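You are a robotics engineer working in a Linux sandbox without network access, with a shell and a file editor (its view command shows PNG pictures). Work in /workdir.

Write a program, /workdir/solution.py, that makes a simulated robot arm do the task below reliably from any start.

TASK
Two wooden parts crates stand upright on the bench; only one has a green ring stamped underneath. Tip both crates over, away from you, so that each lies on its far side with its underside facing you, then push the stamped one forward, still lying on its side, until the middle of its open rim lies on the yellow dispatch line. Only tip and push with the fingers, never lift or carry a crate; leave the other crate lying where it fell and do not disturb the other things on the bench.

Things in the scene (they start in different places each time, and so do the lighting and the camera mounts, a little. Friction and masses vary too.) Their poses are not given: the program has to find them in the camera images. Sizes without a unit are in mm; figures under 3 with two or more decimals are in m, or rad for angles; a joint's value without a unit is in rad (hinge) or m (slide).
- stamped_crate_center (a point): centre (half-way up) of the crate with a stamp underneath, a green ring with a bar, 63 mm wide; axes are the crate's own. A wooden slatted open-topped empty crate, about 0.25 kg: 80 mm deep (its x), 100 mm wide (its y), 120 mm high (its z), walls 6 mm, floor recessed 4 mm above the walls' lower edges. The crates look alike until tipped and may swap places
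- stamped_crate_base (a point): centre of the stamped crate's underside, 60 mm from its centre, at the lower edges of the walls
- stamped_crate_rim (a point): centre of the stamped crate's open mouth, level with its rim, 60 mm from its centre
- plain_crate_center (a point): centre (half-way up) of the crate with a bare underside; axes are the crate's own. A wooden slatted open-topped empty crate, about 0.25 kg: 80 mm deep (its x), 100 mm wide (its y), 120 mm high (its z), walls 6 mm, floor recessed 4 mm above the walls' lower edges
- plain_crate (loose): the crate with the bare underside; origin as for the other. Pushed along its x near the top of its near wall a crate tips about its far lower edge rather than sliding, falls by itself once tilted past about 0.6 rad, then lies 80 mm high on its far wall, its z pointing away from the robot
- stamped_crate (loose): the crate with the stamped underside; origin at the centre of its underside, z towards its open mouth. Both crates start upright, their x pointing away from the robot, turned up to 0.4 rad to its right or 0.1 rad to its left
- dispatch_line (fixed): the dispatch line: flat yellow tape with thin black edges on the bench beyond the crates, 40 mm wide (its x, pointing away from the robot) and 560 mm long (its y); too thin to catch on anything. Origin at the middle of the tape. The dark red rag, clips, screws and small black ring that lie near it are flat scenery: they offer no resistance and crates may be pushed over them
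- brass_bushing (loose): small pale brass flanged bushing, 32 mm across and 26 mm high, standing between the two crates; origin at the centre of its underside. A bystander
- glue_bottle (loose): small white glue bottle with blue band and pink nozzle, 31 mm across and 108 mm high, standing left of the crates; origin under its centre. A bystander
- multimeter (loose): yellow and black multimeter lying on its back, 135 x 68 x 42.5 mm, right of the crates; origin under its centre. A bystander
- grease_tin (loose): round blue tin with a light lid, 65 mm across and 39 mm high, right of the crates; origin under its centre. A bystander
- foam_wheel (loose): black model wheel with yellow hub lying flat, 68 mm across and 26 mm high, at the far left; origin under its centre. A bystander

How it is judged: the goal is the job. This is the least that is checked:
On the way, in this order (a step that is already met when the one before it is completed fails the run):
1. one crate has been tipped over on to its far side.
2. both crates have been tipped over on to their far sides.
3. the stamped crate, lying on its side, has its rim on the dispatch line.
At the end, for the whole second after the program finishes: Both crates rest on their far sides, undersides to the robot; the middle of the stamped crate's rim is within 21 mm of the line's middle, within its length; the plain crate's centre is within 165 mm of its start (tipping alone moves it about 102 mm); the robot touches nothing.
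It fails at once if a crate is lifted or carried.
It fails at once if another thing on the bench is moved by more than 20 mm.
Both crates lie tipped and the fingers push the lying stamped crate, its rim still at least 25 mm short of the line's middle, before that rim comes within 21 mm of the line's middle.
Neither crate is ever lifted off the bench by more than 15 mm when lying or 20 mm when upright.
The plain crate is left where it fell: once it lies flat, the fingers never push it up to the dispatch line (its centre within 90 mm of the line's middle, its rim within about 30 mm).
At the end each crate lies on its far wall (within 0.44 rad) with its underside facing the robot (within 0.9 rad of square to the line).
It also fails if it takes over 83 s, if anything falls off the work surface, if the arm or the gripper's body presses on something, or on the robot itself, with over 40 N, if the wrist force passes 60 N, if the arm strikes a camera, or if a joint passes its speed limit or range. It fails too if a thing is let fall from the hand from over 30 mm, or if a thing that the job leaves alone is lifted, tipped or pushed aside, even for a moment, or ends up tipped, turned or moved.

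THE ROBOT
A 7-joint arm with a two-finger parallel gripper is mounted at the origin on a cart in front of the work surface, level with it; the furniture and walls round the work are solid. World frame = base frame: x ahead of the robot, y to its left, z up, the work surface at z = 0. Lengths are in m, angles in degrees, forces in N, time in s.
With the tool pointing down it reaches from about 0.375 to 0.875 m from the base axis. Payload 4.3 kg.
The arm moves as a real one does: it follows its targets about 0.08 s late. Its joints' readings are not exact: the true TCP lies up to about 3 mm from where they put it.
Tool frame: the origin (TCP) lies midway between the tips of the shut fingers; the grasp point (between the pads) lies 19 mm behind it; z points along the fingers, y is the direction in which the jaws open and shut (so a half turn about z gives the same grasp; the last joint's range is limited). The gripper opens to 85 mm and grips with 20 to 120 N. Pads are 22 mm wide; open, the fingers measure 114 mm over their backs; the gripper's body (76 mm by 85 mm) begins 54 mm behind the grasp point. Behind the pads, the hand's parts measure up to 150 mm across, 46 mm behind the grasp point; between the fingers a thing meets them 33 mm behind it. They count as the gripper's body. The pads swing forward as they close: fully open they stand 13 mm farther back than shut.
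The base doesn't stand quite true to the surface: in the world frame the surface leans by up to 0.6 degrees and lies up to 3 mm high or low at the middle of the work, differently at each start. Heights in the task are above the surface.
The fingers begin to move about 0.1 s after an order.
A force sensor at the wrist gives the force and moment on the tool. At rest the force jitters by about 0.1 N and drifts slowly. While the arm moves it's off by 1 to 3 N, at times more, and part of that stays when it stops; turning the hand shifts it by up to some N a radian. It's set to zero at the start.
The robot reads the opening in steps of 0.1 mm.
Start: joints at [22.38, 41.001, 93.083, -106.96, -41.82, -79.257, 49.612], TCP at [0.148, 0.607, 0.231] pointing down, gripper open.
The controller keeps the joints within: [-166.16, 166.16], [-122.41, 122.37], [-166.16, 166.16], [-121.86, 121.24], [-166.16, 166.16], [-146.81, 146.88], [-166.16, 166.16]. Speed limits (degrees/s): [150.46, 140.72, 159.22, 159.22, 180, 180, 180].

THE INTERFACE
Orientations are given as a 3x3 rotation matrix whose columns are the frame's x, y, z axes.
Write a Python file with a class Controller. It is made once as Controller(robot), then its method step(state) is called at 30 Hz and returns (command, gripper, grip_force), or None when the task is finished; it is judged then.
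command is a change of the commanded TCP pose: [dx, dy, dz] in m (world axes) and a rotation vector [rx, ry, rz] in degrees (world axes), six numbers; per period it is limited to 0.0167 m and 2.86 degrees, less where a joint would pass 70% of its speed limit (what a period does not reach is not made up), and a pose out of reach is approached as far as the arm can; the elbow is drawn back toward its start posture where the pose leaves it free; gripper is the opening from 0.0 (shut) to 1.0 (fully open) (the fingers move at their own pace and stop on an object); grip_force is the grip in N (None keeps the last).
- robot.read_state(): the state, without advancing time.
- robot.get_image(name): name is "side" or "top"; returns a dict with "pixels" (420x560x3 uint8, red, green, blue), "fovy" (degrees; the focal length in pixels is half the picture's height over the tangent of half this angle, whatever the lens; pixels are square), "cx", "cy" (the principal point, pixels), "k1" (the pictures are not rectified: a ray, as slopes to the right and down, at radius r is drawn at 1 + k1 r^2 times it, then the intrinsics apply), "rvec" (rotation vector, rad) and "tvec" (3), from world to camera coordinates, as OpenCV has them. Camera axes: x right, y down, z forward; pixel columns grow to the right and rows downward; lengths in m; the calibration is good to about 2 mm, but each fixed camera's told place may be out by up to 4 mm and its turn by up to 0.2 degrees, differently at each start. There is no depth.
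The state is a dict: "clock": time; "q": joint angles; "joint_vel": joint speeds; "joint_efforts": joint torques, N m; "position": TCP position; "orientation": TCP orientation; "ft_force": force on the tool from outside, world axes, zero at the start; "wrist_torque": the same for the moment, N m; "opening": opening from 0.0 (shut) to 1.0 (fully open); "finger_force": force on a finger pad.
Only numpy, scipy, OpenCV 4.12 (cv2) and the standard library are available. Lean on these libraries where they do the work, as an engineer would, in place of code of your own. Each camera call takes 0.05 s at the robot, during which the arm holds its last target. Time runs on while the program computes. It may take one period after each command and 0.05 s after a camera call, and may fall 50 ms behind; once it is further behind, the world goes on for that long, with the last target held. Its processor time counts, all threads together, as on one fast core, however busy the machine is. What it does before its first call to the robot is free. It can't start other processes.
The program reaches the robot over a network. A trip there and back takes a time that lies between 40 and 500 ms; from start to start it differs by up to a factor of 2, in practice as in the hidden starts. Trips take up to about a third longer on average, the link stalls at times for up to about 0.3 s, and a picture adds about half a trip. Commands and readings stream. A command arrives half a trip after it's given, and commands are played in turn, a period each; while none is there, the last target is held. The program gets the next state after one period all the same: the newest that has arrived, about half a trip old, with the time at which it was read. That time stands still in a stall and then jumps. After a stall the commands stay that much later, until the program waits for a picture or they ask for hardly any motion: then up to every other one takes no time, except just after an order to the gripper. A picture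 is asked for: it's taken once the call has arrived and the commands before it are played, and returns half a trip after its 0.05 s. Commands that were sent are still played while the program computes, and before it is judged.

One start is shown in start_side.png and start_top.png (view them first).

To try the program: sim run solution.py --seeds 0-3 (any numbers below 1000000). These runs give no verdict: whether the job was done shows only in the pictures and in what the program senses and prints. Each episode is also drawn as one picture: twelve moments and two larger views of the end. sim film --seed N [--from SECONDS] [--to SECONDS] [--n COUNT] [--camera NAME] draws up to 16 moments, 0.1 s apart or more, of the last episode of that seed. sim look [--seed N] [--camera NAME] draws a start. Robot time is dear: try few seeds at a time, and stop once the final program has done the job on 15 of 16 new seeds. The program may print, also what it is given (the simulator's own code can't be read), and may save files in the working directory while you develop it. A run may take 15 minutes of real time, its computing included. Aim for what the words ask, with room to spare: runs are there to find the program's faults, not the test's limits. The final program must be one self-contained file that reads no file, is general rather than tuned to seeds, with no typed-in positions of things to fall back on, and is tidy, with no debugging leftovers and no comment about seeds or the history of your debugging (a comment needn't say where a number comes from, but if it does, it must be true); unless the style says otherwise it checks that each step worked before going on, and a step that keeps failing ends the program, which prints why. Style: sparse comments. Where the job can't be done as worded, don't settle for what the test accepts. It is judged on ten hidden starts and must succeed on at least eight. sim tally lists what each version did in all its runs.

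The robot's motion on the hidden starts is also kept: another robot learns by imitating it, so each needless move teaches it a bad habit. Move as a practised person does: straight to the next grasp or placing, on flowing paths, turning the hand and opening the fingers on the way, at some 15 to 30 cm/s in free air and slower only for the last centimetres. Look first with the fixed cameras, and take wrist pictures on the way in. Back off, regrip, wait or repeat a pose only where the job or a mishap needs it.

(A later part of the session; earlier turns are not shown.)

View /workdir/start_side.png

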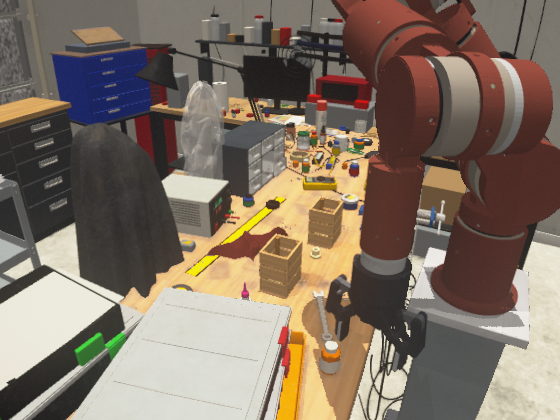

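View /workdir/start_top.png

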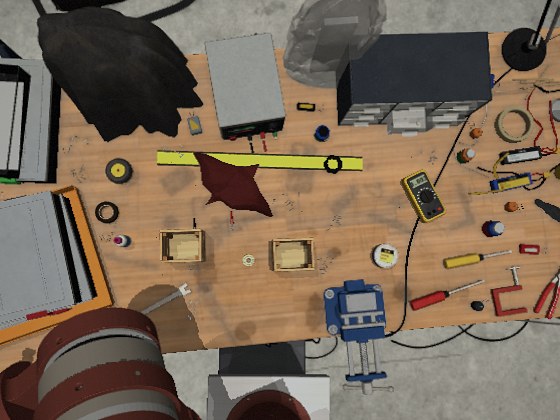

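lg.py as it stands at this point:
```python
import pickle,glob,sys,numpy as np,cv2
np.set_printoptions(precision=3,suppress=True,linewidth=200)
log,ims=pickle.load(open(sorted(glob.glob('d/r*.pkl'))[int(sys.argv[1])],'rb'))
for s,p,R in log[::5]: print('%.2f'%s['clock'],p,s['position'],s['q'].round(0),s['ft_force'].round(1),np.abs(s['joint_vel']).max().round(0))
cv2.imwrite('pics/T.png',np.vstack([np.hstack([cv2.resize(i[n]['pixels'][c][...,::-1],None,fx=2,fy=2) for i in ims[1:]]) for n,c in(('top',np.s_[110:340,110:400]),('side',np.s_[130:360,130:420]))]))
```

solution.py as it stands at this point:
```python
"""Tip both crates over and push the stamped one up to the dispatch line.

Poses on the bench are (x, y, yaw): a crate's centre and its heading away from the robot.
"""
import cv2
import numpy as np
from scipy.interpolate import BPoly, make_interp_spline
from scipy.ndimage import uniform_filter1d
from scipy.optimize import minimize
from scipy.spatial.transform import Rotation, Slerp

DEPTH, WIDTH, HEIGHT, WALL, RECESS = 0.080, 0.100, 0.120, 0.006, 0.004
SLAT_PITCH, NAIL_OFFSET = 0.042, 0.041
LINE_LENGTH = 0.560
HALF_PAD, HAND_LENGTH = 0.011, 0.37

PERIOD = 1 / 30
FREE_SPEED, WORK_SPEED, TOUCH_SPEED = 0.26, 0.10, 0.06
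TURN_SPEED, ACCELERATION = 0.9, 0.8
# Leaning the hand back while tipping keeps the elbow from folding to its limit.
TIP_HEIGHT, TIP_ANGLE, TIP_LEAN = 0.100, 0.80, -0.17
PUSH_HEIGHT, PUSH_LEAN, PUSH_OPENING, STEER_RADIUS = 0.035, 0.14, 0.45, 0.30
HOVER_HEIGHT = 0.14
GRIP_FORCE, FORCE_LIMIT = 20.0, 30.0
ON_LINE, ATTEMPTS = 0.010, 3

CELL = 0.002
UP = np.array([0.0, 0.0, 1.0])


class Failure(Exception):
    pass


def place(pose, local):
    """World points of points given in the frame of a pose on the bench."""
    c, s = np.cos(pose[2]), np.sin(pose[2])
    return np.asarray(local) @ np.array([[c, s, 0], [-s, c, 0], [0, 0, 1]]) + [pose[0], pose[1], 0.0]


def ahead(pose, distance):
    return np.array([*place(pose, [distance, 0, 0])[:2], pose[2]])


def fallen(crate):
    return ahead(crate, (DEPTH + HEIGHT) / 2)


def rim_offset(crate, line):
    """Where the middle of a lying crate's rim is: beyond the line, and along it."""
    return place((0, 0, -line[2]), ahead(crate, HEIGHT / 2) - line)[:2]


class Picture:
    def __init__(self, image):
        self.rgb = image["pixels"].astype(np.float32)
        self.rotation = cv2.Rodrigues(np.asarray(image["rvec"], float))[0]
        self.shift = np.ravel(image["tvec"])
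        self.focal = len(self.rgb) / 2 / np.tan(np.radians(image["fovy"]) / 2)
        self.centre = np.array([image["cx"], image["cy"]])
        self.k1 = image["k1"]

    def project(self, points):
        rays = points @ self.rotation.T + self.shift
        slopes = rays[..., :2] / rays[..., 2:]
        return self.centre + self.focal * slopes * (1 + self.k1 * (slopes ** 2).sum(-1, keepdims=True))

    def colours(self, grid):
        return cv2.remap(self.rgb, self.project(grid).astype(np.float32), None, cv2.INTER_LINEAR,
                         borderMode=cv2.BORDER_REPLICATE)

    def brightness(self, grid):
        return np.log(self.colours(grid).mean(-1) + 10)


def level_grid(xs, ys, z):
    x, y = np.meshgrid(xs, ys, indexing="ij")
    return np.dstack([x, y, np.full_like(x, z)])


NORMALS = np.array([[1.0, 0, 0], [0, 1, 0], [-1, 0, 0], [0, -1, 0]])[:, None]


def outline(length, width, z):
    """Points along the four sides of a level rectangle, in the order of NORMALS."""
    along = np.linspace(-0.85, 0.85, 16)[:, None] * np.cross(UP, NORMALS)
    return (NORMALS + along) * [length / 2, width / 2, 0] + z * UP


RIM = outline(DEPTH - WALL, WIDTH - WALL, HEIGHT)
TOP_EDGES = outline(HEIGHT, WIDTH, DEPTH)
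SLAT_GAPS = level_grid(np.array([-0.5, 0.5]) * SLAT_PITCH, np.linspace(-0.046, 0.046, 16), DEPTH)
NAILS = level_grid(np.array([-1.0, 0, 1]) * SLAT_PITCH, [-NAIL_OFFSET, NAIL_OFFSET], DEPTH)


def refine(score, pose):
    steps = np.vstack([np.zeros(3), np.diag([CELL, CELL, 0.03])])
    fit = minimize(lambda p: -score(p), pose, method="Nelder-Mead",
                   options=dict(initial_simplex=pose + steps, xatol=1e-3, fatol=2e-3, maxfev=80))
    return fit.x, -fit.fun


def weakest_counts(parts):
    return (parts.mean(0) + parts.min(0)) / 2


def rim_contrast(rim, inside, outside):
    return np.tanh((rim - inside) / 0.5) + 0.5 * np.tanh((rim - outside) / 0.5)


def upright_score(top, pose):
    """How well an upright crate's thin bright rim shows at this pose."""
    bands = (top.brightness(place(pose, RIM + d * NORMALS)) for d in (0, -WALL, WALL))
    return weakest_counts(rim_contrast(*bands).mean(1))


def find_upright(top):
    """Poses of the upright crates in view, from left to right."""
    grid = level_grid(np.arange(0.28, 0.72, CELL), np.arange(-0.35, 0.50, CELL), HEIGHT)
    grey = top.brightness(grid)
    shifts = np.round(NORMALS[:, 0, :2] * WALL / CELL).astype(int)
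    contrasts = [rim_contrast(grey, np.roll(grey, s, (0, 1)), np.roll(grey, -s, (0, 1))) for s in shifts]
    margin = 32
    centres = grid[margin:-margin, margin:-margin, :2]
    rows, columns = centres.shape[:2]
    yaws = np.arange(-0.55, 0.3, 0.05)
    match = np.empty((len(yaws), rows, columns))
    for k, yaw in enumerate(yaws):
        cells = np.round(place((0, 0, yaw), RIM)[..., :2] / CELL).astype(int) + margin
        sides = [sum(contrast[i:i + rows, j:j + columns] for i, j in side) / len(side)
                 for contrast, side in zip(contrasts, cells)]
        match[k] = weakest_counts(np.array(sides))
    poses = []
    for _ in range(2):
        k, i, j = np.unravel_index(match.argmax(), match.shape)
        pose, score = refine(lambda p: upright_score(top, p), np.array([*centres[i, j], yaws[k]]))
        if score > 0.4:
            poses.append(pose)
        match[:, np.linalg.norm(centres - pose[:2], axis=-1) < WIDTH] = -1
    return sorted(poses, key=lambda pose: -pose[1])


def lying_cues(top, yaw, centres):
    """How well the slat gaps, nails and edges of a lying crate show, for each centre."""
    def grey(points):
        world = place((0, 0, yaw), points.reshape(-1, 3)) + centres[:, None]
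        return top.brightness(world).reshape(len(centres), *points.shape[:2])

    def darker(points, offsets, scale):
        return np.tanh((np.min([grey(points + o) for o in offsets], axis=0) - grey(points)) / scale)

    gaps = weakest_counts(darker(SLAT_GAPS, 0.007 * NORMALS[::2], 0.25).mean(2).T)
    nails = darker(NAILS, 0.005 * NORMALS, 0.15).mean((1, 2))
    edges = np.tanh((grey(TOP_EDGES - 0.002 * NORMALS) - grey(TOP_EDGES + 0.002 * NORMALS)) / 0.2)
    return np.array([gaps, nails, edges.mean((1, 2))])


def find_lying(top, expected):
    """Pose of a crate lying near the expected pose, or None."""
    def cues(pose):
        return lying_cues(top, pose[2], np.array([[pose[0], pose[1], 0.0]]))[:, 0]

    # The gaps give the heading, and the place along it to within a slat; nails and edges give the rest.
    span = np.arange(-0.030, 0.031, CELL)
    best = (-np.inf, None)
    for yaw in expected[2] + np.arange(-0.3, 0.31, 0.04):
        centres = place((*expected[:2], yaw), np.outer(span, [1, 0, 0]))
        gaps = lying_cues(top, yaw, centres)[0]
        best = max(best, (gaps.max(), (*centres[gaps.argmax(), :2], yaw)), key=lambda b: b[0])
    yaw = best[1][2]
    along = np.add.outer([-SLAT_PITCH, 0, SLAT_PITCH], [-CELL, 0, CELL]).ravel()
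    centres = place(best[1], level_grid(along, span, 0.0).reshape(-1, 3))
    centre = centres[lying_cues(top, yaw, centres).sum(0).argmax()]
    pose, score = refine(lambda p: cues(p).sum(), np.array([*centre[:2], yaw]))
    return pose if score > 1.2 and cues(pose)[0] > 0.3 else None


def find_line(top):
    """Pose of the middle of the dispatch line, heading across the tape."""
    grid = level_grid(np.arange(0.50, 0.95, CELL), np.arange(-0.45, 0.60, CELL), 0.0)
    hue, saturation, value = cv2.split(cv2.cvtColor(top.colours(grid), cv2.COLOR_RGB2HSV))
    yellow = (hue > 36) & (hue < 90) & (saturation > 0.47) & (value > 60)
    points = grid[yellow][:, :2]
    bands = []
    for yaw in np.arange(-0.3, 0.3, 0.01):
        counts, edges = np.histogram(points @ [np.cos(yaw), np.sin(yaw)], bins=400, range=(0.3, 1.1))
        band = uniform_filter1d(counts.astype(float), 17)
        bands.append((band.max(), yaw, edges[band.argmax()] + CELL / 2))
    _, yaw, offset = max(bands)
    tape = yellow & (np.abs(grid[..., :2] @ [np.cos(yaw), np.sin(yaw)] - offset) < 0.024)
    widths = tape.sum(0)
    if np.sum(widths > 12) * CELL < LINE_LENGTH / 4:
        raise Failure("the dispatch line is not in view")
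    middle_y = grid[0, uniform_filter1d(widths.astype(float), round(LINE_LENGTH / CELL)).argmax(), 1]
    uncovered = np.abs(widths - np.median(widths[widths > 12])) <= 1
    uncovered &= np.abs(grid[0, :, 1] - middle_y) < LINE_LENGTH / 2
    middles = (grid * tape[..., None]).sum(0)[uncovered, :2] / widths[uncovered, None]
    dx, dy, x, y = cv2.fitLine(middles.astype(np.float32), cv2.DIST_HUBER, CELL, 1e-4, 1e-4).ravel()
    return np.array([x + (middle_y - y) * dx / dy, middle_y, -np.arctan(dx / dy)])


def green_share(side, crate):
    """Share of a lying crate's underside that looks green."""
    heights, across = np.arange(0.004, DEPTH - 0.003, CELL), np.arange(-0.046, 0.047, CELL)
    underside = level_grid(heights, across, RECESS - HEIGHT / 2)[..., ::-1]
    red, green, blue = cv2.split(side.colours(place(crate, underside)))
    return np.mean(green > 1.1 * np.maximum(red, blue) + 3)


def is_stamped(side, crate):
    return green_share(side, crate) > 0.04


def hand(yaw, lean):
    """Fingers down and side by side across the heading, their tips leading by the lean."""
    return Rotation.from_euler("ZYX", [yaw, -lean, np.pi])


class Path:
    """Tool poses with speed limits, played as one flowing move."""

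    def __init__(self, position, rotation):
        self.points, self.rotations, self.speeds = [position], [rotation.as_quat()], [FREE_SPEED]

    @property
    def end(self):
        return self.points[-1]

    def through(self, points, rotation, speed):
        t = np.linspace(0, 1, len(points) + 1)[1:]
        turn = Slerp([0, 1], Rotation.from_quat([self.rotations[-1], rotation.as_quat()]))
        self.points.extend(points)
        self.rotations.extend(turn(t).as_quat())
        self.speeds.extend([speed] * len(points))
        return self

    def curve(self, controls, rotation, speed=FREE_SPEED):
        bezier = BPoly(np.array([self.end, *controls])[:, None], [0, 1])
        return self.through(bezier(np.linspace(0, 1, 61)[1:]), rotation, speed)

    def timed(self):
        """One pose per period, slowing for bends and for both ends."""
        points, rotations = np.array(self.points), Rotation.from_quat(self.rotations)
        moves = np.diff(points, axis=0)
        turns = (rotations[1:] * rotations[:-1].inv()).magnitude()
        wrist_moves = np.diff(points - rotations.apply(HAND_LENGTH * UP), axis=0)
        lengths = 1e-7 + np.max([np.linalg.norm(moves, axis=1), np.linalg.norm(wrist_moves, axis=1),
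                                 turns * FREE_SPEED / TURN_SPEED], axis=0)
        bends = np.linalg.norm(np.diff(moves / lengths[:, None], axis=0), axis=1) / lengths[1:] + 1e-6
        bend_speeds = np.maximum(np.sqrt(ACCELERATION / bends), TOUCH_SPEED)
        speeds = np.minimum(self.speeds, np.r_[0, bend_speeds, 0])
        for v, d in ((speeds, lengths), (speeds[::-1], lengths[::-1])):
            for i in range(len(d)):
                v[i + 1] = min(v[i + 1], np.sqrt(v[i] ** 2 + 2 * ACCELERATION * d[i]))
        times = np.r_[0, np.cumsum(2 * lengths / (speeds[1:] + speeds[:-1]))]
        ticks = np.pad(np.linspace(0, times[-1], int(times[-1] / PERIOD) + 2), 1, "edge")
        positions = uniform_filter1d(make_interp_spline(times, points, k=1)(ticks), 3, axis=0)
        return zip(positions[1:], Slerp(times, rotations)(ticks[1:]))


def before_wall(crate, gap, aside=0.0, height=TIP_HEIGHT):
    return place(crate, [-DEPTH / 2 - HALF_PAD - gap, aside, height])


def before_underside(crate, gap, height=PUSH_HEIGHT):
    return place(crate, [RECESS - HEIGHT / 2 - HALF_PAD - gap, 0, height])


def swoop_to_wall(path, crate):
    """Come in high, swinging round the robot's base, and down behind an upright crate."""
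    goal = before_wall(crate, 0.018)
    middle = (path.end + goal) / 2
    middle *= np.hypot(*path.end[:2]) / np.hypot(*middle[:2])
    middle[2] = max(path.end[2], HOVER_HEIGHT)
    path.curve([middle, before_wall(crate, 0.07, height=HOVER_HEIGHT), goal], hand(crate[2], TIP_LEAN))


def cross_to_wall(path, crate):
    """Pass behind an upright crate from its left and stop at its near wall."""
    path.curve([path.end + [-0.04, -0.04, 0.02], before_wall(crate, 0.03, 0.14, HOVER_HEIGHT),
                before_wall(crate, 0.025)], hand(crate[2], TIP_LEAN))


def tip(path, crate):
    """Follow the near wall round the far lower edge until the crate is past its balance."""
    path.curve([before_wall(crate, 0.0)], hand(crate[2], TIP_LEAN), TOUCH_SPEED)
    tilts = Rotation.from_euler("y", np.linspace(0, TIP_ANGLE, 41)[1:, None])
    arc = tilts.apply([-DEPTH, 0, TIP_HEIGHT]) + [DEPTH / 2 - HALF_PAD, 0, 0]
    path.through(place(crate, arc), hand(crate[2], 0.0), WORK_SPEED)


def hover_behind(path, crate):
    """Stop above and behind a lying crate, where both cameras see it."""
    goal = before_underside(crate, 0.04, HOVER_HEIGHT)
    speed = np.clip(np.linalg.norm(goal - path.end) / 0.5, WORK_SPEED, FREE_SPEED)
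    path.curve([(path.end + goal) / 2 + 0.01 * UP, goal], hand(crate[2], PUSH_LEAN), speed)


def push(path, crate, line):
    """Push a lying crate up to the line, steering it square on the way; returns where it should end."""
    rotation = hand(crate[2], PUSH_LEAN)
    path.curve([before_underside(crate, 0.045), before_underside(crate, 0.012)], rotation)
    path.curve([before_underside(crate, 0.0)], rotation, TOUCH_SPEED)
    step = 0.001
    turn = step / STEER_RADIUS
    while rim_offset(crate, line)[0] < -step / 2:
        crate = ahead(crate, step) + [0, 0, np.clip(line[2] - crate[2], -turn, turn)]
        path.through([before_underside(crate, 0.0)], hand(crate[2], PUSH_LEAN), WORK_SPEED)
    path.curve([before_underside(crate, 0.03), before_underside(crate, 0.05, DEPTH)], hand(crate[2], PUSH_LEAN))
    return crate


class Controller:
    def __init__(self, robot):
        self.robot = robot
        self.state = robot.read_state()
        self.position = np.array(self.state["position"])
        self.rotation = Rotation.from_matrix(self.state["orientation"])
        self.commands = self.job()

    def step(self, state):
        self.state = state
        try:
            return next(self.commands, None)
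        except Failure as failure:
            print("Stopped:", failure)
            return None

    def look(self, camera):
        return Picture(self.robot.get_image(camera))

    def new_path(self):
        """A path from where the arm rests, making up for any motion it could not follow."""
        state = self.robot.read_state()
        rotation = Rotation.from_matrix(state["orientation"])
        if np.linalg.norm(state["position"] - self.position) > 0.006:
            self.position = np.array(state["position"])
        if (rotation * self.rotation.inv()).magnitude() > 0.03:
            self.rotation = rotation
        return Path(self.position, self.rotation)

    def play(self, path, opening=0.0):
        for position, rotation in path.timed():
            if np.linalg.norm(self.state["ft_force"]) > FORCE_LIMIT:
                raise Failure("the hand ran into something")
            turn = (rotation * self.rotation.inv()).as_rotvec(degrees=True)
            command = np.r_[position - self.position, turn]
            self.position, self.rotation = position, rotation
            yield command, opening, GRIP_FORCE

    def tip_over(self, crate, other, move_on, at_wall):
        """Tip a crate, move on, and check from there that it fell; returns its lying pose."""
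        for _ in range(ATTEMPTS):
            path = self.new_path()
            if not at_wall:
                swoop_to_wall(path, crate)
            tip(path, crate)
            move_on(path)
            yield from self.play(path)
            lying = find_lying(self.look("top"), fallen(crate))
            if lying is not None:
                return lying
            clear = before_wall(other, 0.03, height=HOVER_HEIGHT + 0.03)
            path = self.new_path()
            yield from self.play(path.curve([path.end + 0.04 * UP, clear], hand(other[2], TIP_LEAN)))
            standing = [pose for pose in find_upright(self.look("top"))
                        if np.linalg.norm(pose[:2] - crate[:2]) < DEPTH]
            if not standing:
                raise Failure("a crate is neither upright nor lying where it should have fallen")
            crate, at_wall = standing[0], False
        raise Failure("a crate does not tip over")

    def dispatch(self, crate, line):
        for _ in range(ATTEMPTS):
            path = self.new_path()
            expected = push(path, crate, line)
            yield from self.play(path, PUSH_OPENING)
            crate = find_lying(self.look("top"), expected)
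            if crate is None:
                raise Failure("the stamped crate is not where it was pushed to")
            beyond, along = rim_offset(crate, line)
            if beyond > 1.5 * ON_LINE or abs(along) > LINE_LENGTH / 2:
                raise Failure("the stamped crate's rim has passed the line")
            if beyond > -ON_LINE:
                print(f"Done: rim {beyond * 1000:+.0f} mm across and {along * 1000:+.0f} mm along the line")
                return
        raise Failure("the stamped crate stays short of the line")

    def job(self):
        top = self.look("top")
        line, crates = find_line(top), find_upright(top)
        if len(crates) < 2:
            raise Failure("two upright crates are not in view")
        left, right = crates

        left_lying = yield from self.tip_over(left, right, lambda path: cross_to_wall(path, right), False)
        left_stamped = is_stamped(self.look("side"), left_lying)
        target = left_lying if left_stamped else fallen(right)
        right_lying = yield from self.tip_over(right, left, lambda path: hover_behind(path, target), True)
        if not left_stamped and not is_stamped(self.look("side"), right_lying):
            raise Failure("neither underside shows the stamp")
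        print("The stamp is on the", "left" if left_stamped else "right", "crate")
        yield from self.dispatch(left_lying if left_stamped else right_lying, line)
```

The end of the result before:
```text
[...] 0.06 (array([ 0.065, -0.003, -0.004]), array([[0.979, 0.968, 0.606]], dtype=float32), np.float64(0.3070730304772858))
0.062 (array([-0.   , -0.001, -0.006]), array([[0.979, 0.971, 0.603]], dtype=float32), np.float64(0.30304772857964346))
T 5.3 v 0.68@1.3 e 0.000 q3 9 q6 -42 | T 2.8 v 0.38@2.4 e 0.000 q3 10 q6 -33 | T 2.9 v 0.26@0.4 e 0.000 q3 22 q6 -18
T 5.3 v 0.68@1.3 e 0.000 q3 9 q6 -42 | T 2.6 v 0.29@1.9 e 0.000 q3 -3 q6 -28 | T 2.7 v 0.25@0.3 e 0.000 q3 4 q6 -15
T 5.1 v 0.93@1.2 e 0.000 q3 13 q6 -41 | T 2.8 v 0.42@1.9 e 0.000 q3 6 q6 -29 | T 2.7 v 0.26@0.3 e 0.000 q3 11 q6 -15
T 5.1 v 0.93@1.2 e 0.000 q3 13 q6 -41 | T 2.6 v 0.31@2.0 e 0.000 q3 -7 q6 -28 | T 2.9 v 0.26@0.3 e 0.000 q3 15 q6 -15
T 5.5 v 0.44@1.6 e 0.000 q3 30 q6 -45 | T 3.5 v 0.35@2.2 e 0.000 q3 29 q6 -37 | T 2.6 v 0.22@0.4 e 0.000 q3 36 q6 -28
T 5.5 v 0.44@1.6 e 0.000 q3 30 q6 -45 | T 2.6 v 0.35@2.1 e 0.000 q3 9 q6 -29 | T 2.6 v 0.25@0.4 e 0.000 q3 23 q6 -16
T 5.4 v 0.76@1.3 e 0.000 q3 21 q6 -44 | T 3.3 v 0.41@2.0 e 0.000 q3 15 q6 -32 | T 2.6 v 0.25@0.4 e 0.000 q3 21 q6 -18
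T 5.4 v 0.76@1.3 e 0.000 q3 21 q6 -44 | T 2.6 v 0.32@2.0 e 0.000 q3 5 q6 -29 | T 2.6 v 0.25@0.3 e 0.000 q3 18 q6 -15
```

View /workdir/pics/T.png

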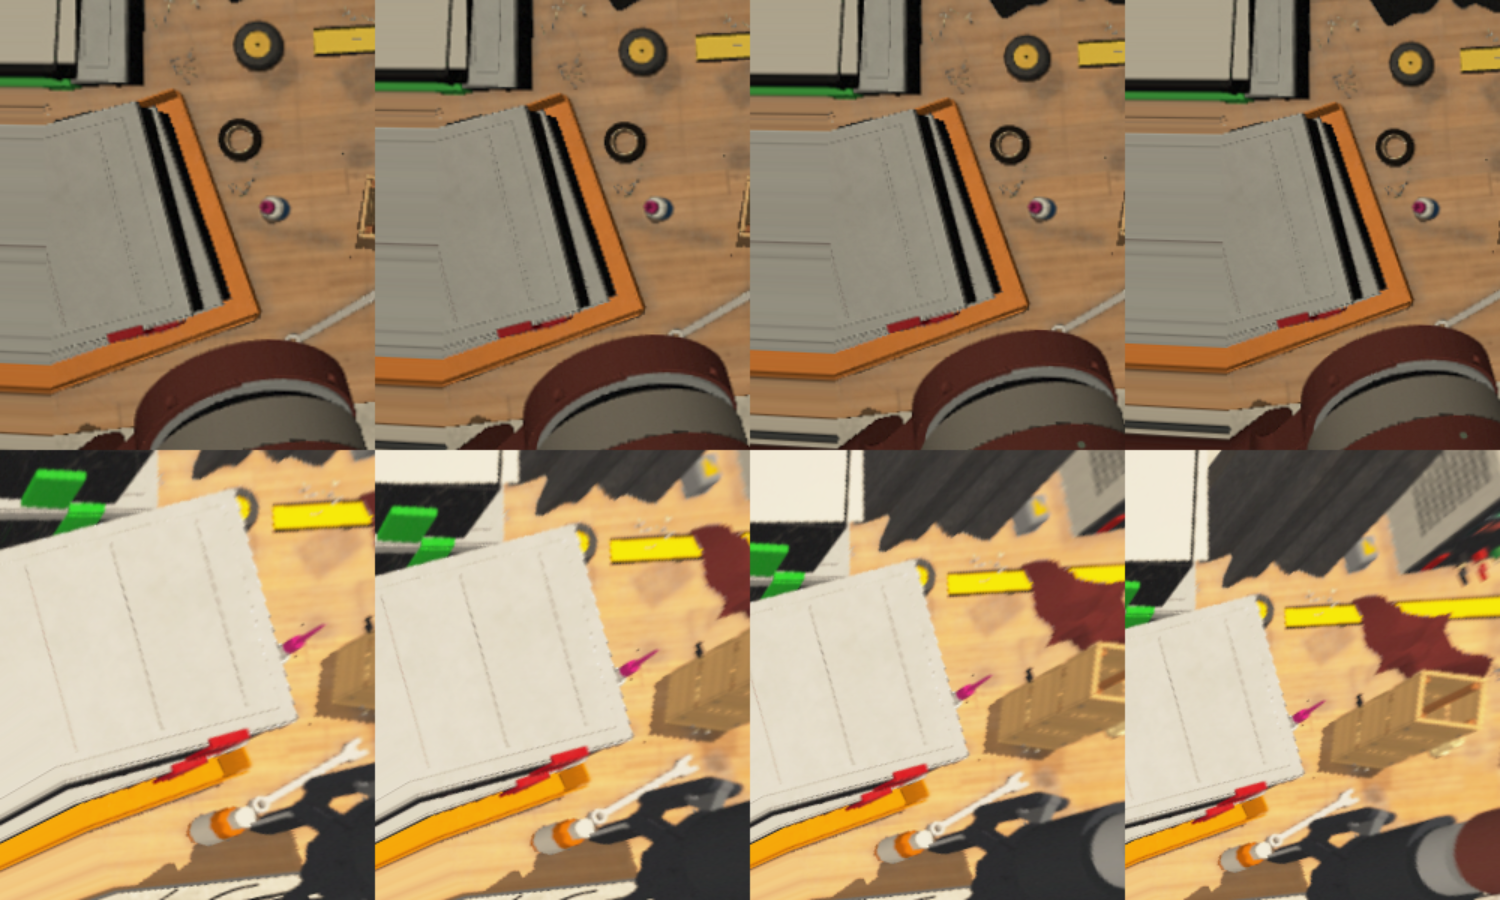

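```bash
cd /workdir; python3 - <<'E'
s=open('solution.py').read()
s=s.replace("FREE_SPEED, WORK_SPEED, TOUCH_SPEED = 0.26, 0.10, 0.06","FREE_SPEED, SWOOP_SPEED, WORK_SPEED, TOUCH_SPEED = 0.26, 0.21, 0.10, 0.06")
s=s.replace('''    path.curve([middle, before_wall(crate, 0.07, height=HOVER_HEIGHT), goal], hand(crate[2], TIP_LEAN))''','''    behind = before_wall(crate, 0.07, height=HOVER_HEIGHT)
    path.curve([middle, behind, goal], hand(crate[2], TIP_LEAN), SWOOP_SPEED)''')
open('solution.py','w').write(s)
E
cat > hook.py <<'E'

import pickle,time
_C=Controller
class Controller(_C):
    def __init__(s,r):
        s.log=[];s.ims=[];_C.__init__(s,r)
    def look(s,n):
        im=s.robot.get_image(n);s.ims.append((n,im));return Picture(im)
    def new_path(s):
        print('rest err',np.round((s.robot.read_state()['position']-s.position)*1000,1));return _C.new_path(s)
    def step(s,st):
        s.log.append((st,s.position,s.rotation.as_matrix()));c=_C.step(s,st)
        if c is None:
            f='/workdir/d/q%d.pkl'%(time.time()*1000);print(f);pickle.dump((s.log,s.ims),open(f,'wb'))
        return c
_fl=find_lying
def find_lying(top,e):
    p=_fl(top,e);print('lying',np.round(e,3),None if p is None else (np.round(p-e,3),lying_cues(top,p[2],np.array([[p[0],p[1],0]])).T.round(2).tolist()));return p
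_g=green_share
def green_share(a,b):
    g=_g(a,b);print('green %.3f'%g);return g
E
cat solution.py hook.py > dev.py; sim run dev.py --seeds 1-4
```

```text
seed 1: ran (12.07 s)
  peaks (forces smoothed over 0.04 s; joint_speed as a share of its limit): {'wrist_N': 33.64, 'joint_speed': 0.52}
  printed:
    rest err [0. 0. 0.]
    lying [ 0.569  0.194 -0.137] (array([0.   , 0.   , 0.003]), [[0.9800000190734863, 0.9700000286102295, 0.8500000238418579]])
    green 0.000
    rest err [0.1 0.5 0.4]
    lying [ 0.572 -0.146 -0.188] (array([ 0.001, -0.   , -0.01 ]), [[0.9800000190734863, 0.9800000190734863, 0.7599999904632568]])
    green 0.278
    The stamp is on the right crate
    rest err [0.6 3.3 0.9]
    Stopped: the hand ran into something
    /workdir/d/q1799215269112.pkl
seed 2: ran (12.37 s)
  peaks (forces smoothed over 0.04 s; joint_speed as a share of its limit): {'wrist_N': 23.21, 'joint_speed': 0.38}
  printed:
    rest err [ 0.1 -0.1 -0. ]
    lying [ 0.575  0.2   -0.324] (array([ 0.002, -0.002, -0.007]), [[0.9200000166893005, 0.9700000286102295, 0.8399999737739563]])
    green 0.000
    rest err [0.9 0.7 0.8]
    lying [ 0.567 -0.108 -0.367] (array([ 0.001, -0.002, -0.013]), [[0.800000011920929, 0.9800000190734863, 0.8500000238418579]])
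    green 0.278
    The stamp is on the right crate
    rest err [0.8 3.3 0.7]
    Stopped: the hand ran into something
    /workdir/d/q1799215273893.pkl
seed 3: ran (13.14 s, 0.09 s of it while the program computed)
  peaks (forces smoothed over 0.04 s; joint_speed as a share of its limit): {'wrist_N': 18.23, 'joint_speed': 0.54}
  printed:
    rest err [0. 0. 0.]
    lying [ 0.565  0.186 -0.137] (array([ 0.002, -0.001, -0.013]), [[0.6499999761581421, 1.0, 0.8600000143051147]])
    green 0.000
    rest err [-2.1  0.8  0.2]
    lying [ 0.574 -0.158 -0.314] (array([ 0.002, -0.001, -0.003]), [[0.9900000095367432, 0.9900000095367432, 0.8600000143051147]])
    green 0.291
    The stamp is on the right crate
    rest err [0.6 3.5 0.9]
    lying [ 0.642 -0.173 -0.091] (array([-0.   ,  0.001,  0.011]), [[0.9900000095367432, 0.9900000095367432, 0.8500000238418579]])
    Done: rim +0 mm across and -205 mm along the line
    /workdir/d/q1799215271363.pkl
seed 4: ran (13.23 s)
  peaks (forces smoothed over 0.04 s; joint_speed as a share of its limit): {'wrist_N': 3.11, 'joint_speed': 0.51}
  printed:
    rest err [ 0. -0. -0.]
    lying [ 0.574  0.186 -0.148] (array([-0.   , -0.002, -0.026]), [[0.949999988079071, 0.9900000095367432, 0.8299999833106995]])
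    green 0.000
    rest err [0.5 0.7 0.8]
    lying [ 0.574 -0.111 -0.303] (array([-0.001, -0.001, -0.009]), [[0.949999988079071, 0.9800000190734863, 0.7799999713897705]])
    green 0.051
    The stamp is on the right crate
    rest err [0.4 3.  1. ]
    lying [ 0.669 -0.127 -0.054] (array([-0.007,  0.001, -0.007]), [[0.9399999976158142, 0.9599999785423279, 0.6600000262260437]])
    Done: rim -7 mm across and -173 mm along the line
    /workdir/d/q1799215273414.pkl
seed 1 drawn, picture: /workdir/pics/film_18_1.png
seed 2 drawn, picture: /workdir/pics/film_18_2.png
seed 3 drawn, picture: /workdir/pics/film_18_3.png
seed 4 drawn, picture: /workdir/pics/film_18_4.png
4 run
```

```bash
cd /workdir; cat > lg.py <<'E'
import pickle,glob,sys,numpy as np,cv2
np.set_printoptions(precision=3,suppress=True,linewidth=200)
log,ims=pickle.load(open(sys.argv[1],'rb'))
for s,p,R in log[int(sys.argv[2])::int(sys.argv[3])]: print('%.2f'%s['clock'],p,s['position'],s['q'].round(0),s['ft_force'].round(1),s['wrist_torque'].round(2),round(s['opening'],2),round(s['finger_force'],1))
E
python3 lg.py d/q1799215269112.pkl -75 2;echo; python3 lg.py d/q1799215271363.pkl -85 3; python3 - <<'E'
import pickle,glob,cv2,numpy as np
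A=[]
for f in sorted(glob.glob('/workdir/d/q*.pkl')):
    log,ims=pickle.load(open(f,'rb'))
    A.append(np.vstack([cv2.resize(ims[3][1]['pixels'][110:340,140:400,::-1],None,fx=2,fy=2),cv2.resize(ims[4][1]['pixels'][150:265,270:400,::-1],None,fx=4,fy=4)]))
cv2.imwrite('/workdir/pics/T.png',np.hstack(A))
E
```

View /workdir/pics/film_18_1.png

View /workdir/pics/T.png

```text
7.93 [ 0.517 -0.136  0.128] [ 0.508 -0.134  0.129] [ -24.   28.   19. -111.  -12.  -44.   13.] [-6.8  0.5  0.6] [ 0.    0.02 -0.04] 0.0 0.0
8.00 [ 0.514 -0.135  0.13 ] [ 0.514 -0.135  0.128] [ -24.   28.   19. -111.  -13.  -44.   14.] [-6.7  1.2  0.4] [-0.01 -0.01 -0.04] 0.0 0.0
8.06 [ 0.511 -0.134  0.131] [ 0.518 -0.135  0.128] [ -24.   28.   20. -111.  -13.  -43.   14.] [-7.2  1.9 -0.5] [-0.    0.02 -0.03] 0.0 0.0
8.12 [ 0.508 -0.134  0.133] [ 0.521 -0.135  0.128] [ -24.   28.   20. -111.  -13.  -43.   14.] [-5.3  0.8  0. ] [-0.02 -0.04 -0.05] 0.0 0.0
8.20 [ 0.504 -0.133  0.135] [ 0.518 -0.135  0.13 ] [ -24.   27.   20. -112.  -13.  -42.   14.] [-6.2  1.1 -0.6] [-0.04  0.01 -0.04] 0.0 0.0
8.26 [ 0.501 -0.132  0.136] [ 0.513 -0.134  0.131] [ -24.   26.   20. -113.  -13.  -41.   14.] [-7.   0.8 -0.3] [ 0.02  0.03 -0.05] 0.0 0.0
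8.32 [ 0.497 -0.132  0.137] [ 0.506 -0.133  0.134] [ -24.   25.   20. -115.  -13.  -40.   14.] [-7.4  1.5 -0.2] [ 0.01  0.08 -0.04] 0.0 0.0
8.39 [ 0.494 -0.131  0.138] [ 0.501 -0.134  0.137] [ -24.   24.   19. -116.  -13.  -39.   14.] [-7.4  1.   0. ] [ 0.01  0.09 -0.03] 0.0 0.0
8.45 [ 0.49  -0.13   0.139] [ 0.498 -0.134  0.139] [ -24.   24.   19. -117.  -13.  -38.   14.] [-6.7  1.1 -0.3] [ 0.02  0.08 -0.04] 0.0 0.0
8.53 [ 0.487 -0.13   0.14 ] [ 0.495 -0.134  0.14 ] [ -24.   23.   18. -118.  -12.  -37.   14.] [-7.1  1.  -0.3] [-0.    0.07 -0.04] 0.0 0.0
8.59 [ 0.483 -0.129  0.14 ] [ 0.492 -0.132  0.141] [ -23.   23.   18. -118.  -12.  -36.   13.] [-6.9  1.3 -0.3] [ 0.01  0.07 -0.03] 0.0 0.0
8.67 [ 0.48  -0.128  0.141] [ 0.488 -0.13   0.141] [ -22.   22.   17. -119.  -12.  -35.   13.] [-7.3  1.2 -0.4] [ 0.02  0.07 -0.05] 0.0 0.0
8.73 [ 0.476 -0.128  0.141] [ 0.484 -0.129  0.141] [ -22.   22.   16. -120.  -11.  -34.   12.] [-6.6  1.  -0.8] [ 0.01  0.1  -0.04] 0.0 0.0
8.79 [ 0.473 -0.127  0.14 ] [ 0.481 -0.128  0.141] [ -20.   22.   14. -120.  -10.  -33.   11.] [-6.9  1.3 -0.5] [ 0.03  0.1  -0.03] 0.0 0.0
8.87 [ 0.469 -0.126  0.14 ] [ 0.477 -0.128  0.141] [ -19.   21.   12. -121.   -9.  -32.   10.] [-7.5  0.8 -0.2] [ 0.02  0.1  -0.04] 0.0 0.0
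8.93 [ 0.468 -0.126  0.14 ] [ 0.473 -0.127  0.141] [ -17.   21.   10. -121.   -7.  -31.    9.] [-7.6  1.2 -0.8] [ 0.01  0.12 -0.04] 0.0 0.0
9.00 [ 0.467 -0.126  0.14 ] [ 0.47  -0.127  0.142] [ -15.   21.    7. -121.   -6.  -30.    7.] [-7.4  1.  -0.8] [ 0.03  0.14 -0.04] 0.0 0.0
9.36 [ 0.467 -0.126  0.139] [ 0.468 -0.122  0.14 ] [ -12.   21.    5. -121.   -4.  -29.    5.] [-7.3  1.3 -0.5] [ 0.03  0.11 -0.04] 0.0 0.0
9.43 [ 0.467 -0.126  0.135] [ 0.468 -0.123  0.14 ] [ -13.   22.    5. -121.   -4.  -29.    5.] [-7.3  0.9 -0.4] [ 0.01  0.14 -0.03] 0.0 0.0
9.50 [ 0.467 -0.126  0.129] [ 0.468 -0.123  0.139] [ -13.   22.    5. -121.   -4.  -29.    5.] [-7.3  1.4 -0.3] [ 0.05  0.12 -0.03] 0.06 0.0
9.56 [ 0.467 -0.126  0.118] [ 0.468 -0.125  0.138] [ -13.   22.    4. -121.   -4.  -29.    5.] [-7.   1.4  0.5] [ 0.02  0.13 -0.03] 0.16 0.0
9.62 [ 0.467 -0.126  0.104] [ 0.468 -0.127  0.134] [ -12.   22.    4. -121.   -3.  -28.    5.] [-7.3  0.5  1.2] [ 0.    0.11 -0.04] 0.27 0.0
9.69 [ 0.468 -0.126  0.087] [ 0.469 -0.128  0.126] [ -11.   24.    2. -121.   -3.  -27.    4.] [-6.5  1.2  1.1] [ 0.01  0.11 -0.04] 0.39 0.0
9.77 [ 0.47  -0.126  0.071] [ 0.469 -0.129  0.112] [ -10.   26.    1. -121.   -1.  -25.    3.] [-7.5  1.   1.3] [ 0.02  0.12 -0.04] 0.45 0.0
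9.82 [ 0.474 -0.127  0.056] [ 0.469 -0.129  0.099] [  -9.   27.   -1. -121.   -0.  -23.    2.] [-6.6  1.3  0.8] [ 0.02  0.13 -0.05] 0.45 0.0
9.90 [ 0.48  -0.128  0.045] [ 0.47  -0.129  0.078] [  -8.   30.   -1. -121.    1.  -20.    1.] [-7.6  0.8 -0.4] [ 0.01  0.13 -0.04] 0.45 0.0
9.96 [ 0.486 -0.129  0.038] [ 0.47  -0.129  0.062] [  -8.   32.   -1. -121.    1.  -18.    1.] [-7.2  1.4 -1.3] [ 0.05  0.09 -0.04] 0.45 0.0
10.03 [ 0.492 -0.13   0.035] [ 0.47  -0.128  0.045] [  -8.   35.   -1. -121.    1.  -17.    1.] [-7.5  1.  -1.5] [ 0.03  0.16 -0.03] 0.45 0.0
10.09 [ 0.497 -0.131  0.035] [ 0.472 -0.128  0.034] [  -8.   36.   -1. -121.    1.  -16.    1.] [-7.4  1.4 -1.8] [ 0.04  0.18 -0.04] 0.45 0.0
10.16 [ 0.501 -0.132  0.035] [ 0.479 -0.128  0.029] [  -8.   37.   -1. -120.    1.  -16.    2.] [-8.7  1.1 -1.2] [ 0.05  0.21 -0.04] 0.45 0.0
10.22 [ 0.505 -0.133  0.035] [ 0.491 -0.13   0.03 ] [  -8.   37.   -1. -119.    1.  -16.    2.] [-6.7  0.9 -0.8] [ 0.01  0.08 -0.04] 0.45 0.0
10.29 [ 0.509 -0.134  0.035] [ 0.501 -0.132  0.033] [  -8.   37.   -1. -118.    0.  -17.    2.] [-5.5  0.4 -0. ] [ 0.01  0.06 -0.03] 0.45 0.0
10.36 [ 0.515 -0.136  0.035] [ 0.506 -0.133  0.036] [  -9.   37.   -1. -117.    0.  -17.    2.] [-6.5  1.   0. ] [ 0.03  0.1  -0.04] 0.45 0.0
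10.43 [ 0.521 -0.139  0.035] [ 0.51  -0.134  0.038] [  -9.   37.   -1. -116.    0.  -18.    2.] [-7.4  1.4 -0.1] [ 0.04  0.13 -0.04] 0.45 0.0
10.49 [ 0.526 -0.141  0.035] [ 0.513 -0.135  0.039] [  -9.   37.   -0. -116.   -0.  -18.    1.] [-9.1  1.9 -0.5] [ 0.23  0.77 -0.11] 0.45 1.9
10.56 [ 0.532 -0.143  0.035] [ 0.518 -0.138  0.039] [ -10.   37.    0. -115.   -1.  -19.    0.] [-9.5  0.4 -2. ] [ 0.03  0.5  -0.11] 0.45 0.8
10.62 [ 0.538 -0.145  0.035] [ 0.525 -0.14   0.038] [ -11.   38.    1. -114.   -2.  -20.   -1.] [-11.    1.1   2.6] [ 0.06  0.86 -0.1 ] 0.45 2.1
10.70 [ 0.544 -0.147  0.035] [ 0.532 -0.142  0.037] [ -12.   38.    2. -113.   -2.  -20.   -2.] [-35.2   7.9  39.3] [ 0.74  3.47 -0.17] 0.45 5.8

8.47 [ 0.492 -0.132  0.14 ] [ 0.502 -0.137  0.139] [ -25.   24.   20. -116.  -14.  -39.   22.] [-0.3 -2.5  0.1] [-0.03  0.06 -0.02] 0.0 0.0
8.57 [ 0.487 -0.13   0.14 ] [ 0.498 -0.135  0.141] [ -24.   23.   19. -118.  -14.  -37.   22.] [ 0.7 -2.4 -0.3] [-0.02  0.05 -0.02] 0.0 0.0
8.68 [ 0.482 -0.128  0.141] [ 0.494 -0.132  0.141] [ -23.   22.   18. -119.  -14.  -36.   22.] [ 0.1 -2.3  0.1] [-0.01  0.04 -0.03] 0.0 0.0
8.77 [ 0.477 -0.127  0.14 ] [ 0.488 -0.13   0.141] [ -22.   22.   17. -120.  -13.  -34.   22.] [-0.3 -1.9 -0.5] [-0.01  0.07 -0.02] 0.0 0.0
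8.87 [ 0.473 -0.125  0.14 ] [ 0.482 -0.128  0.141] [ -20.   22.   14. -121.  -12.  -33.   20.] [-0.6 -2.5 -0.7] [ 0.01  0.09 -0.01] 0.0 0.0
8.97 [ 0.472 -0.125  0.14 ] [ 0.477 -0.127  0.141] [ -16.   21.   10. -121.   -9.  -31.   19.] [ 0.9 -2.5 -0.6] [ 0.01  0.09 -0.02] 0.0 0.0
9.43 [ 0.472 -0.125  0.137] [ 0.473 -0.122  0.14 ] [ -12.   22.    5. -121.   -7.  -29.   16.] [-0.7 -2.8 -0.1] [-0.03  0.1  -0.03] 0.0 0.0
9.53 [ 0.472 -0.125  0.129] [ 0.472 -0.123  0.139] [ -12.   22.    5. -121.   -7.  -29.   16.] [-0.4 -2.3  0.4] [ 0.02  0.1  -0.02] 0.06 0.0
9.62 [ 0.472 -0.125  0.112] [ 0.473 -0.126  0.135] [ -11.   23.    4. -121.   -6.  -28.   16.] [-0.2 -2.5  1.2] [-0.02  0.08 -0.03] 0.23 0.0
9.72 [ 0.473 -0.126  0.088] [ 0.474 -0.128  0.122] [ -10.   24.    2. -121.   -5.  -26.   15.] [-0.  -2.6  0.9] [-0.01  0.09 -0.03] 0.4 0.0
9.82 [ 0.478 -0.127  0.063] [ 0.474 -0.129  0.103] [  -9.   27.    0. -121.   -4.  -23.   13.] [ 0.1 -2.2  0.8] [ 0.01  0.1  -0.02] 0.45 0.0
9.93 [ 0.485 -0.13   0.045] [ 0.475 -0.13   0.073] [  -8.   31.   -1. -121.   -3.  -19.   13.] [ 0.9 -2.8  0.7] [-0.01  0.09 -0.03] 0.45 0.0
10.03 [ 0.495 -0.133  0.036] [ 0.475 -0.129  0.047] [  -8.   35.   -1. -121.   -3.  -17.   13.] [-1.  -1.3 -1.9] [ 0.03  0.13 -0.02] 0.45 0.0
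10.12 [ 0.502 -0.135  0.035] [ 0.479 -0.13   0.031] [  -8.   37.   -1. -120.   -3.  -16.   13.] [-1.9 -1.5 -1.7] [ 0.02  0.19 -0.01] 0.45 0.0
10.22 [ 0.508 -0.137  0.035] [ 0.495 -0.134  0.03 ] [  -8.   38.   -1. -119.   -4.  -16.   13.] [ 0.6 -2.9 -0.8] [ 0.01  0.06 -0.02] 0.45 0.0
10.32 [ 0.514 -0.14   0.035] [ 0.508 -0.137  0.034] [  -9.   38.   -0. -117.   -4.  -17.   13.] [-0.1 -2.9 -0.3] [-0.01  0.05 -0.02] 0.45 0.0
10.43 [ 0.522 -0.144  0.035] [ 0.514 -0.139  0.037] [  -9.   37.   -0. -116.   -4.  -18.   13.] [-1.  -2.2 -0.6] [ 0.03  0.11 -0.02] 0.45 0.0
10.53 [ 0.53  -0.148  0.035] [ 0.519 -0.142  0.039] [ -10.   37.    1. -116.   -5.  -19.   12.] [-2.3 -1.8 -1.1] [ 0.06  0.39 -0.06] 0.45 0.8
10.62 [ 0.539 -0.153  0.035] [ 0.528 -0.147  0.039] [ -11.   38.    2. -115.   -6.  -19.   10.] [-1.8 -2.8 -2.1] [ 0.04  0.37 -0.04] 0.45 0.8
10.72 [ 0.547 -0.157  0.035] [ 0.537 -0.151  0.037] [ -13.   38.    3. -113.   -6.  -20.    9.] [-5.2 -0.   6.2] [0.26 0.86 0.  ] 0.45 2.5
10.82 [ 0.556 -0.16   0.035] [ 0.545 -0.156  0.036] [ -14.   39.    4. -112.   -7.  -21.    7.] [-2.7 -1.2 -0.9] [ 0.04  0.4  -0.03] 0.45 0.0
10.93 [ 0.565 -0.164  0.035] [ 0.553 -0.16   0.036] [ -15.   39.    5. -111.   -8.  -22.    6.] [-3.3 -1.8  1.5] [ 0.01  0.5  -0.05] 0.45 0.0
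11.03 [ 0.573 -0.166  0.035] [ 0.562 -0.163  0.035] [ -17.   39.    7. -110.  -10.  -23.    5.] [-3.4 -2.2  1.3] [-0.02  0.51 -0.07] 0.45 0.0
11.08 [ 0.569 -0.167  0.036] [ 0.567 -0.164  0.036] [ -17.   39.    8. -110.  -11.  -24.    4.] [-2.5 -1.5 -0.2] [-0.05  0.46 -0.07] 0.45 0.0
11.22 [ 0.555 -0.165  0.041] [ 0.577 -0.167  0.036] [ -19.   40.   10. -109.  -12.  -24.    4.] [-1.9 -2.2  1.2] [-0.04  0.38 -0.07] 0.45 0.0
11.32 [ 0.54  -0.164  0.056] [ 0.573 -0.167  0.035] [ -19.   39.   10. -109.  -13.  -24.    4.] [ 0.7 -2.8 -0.9] [-0.06  0.02 -0.03] 0.45 0.0
11.43 [ 0.531 -0.163  0.07 ] [ 0.555 -0.164  0.039] [ -20.   38.   10. -112.  -13.  -23.    4.] [ 0.9 -1.7 -1.5] [ 0.01  0.07 -0.02] 0.45 0.0
11.52 [ 0.527 -0.163  0.078] [ 0.538 -0.164  0.051] [ -20.   36.   10. -114.  -12.  -23.    4.] [-0.6 -1.8 -1. ] [-0.02  0.16 -0.02] 0.45 0.0
11.62 [ 0.526 -0.163  0.08 ] [ 0.528 -0.164  0.071] [ -21.   33.   10. -116.  -12.  -24.    3.] [-0.7 -1.7 -0.2] [ 0.    0.17 -0.02] 0.45 0.0
```

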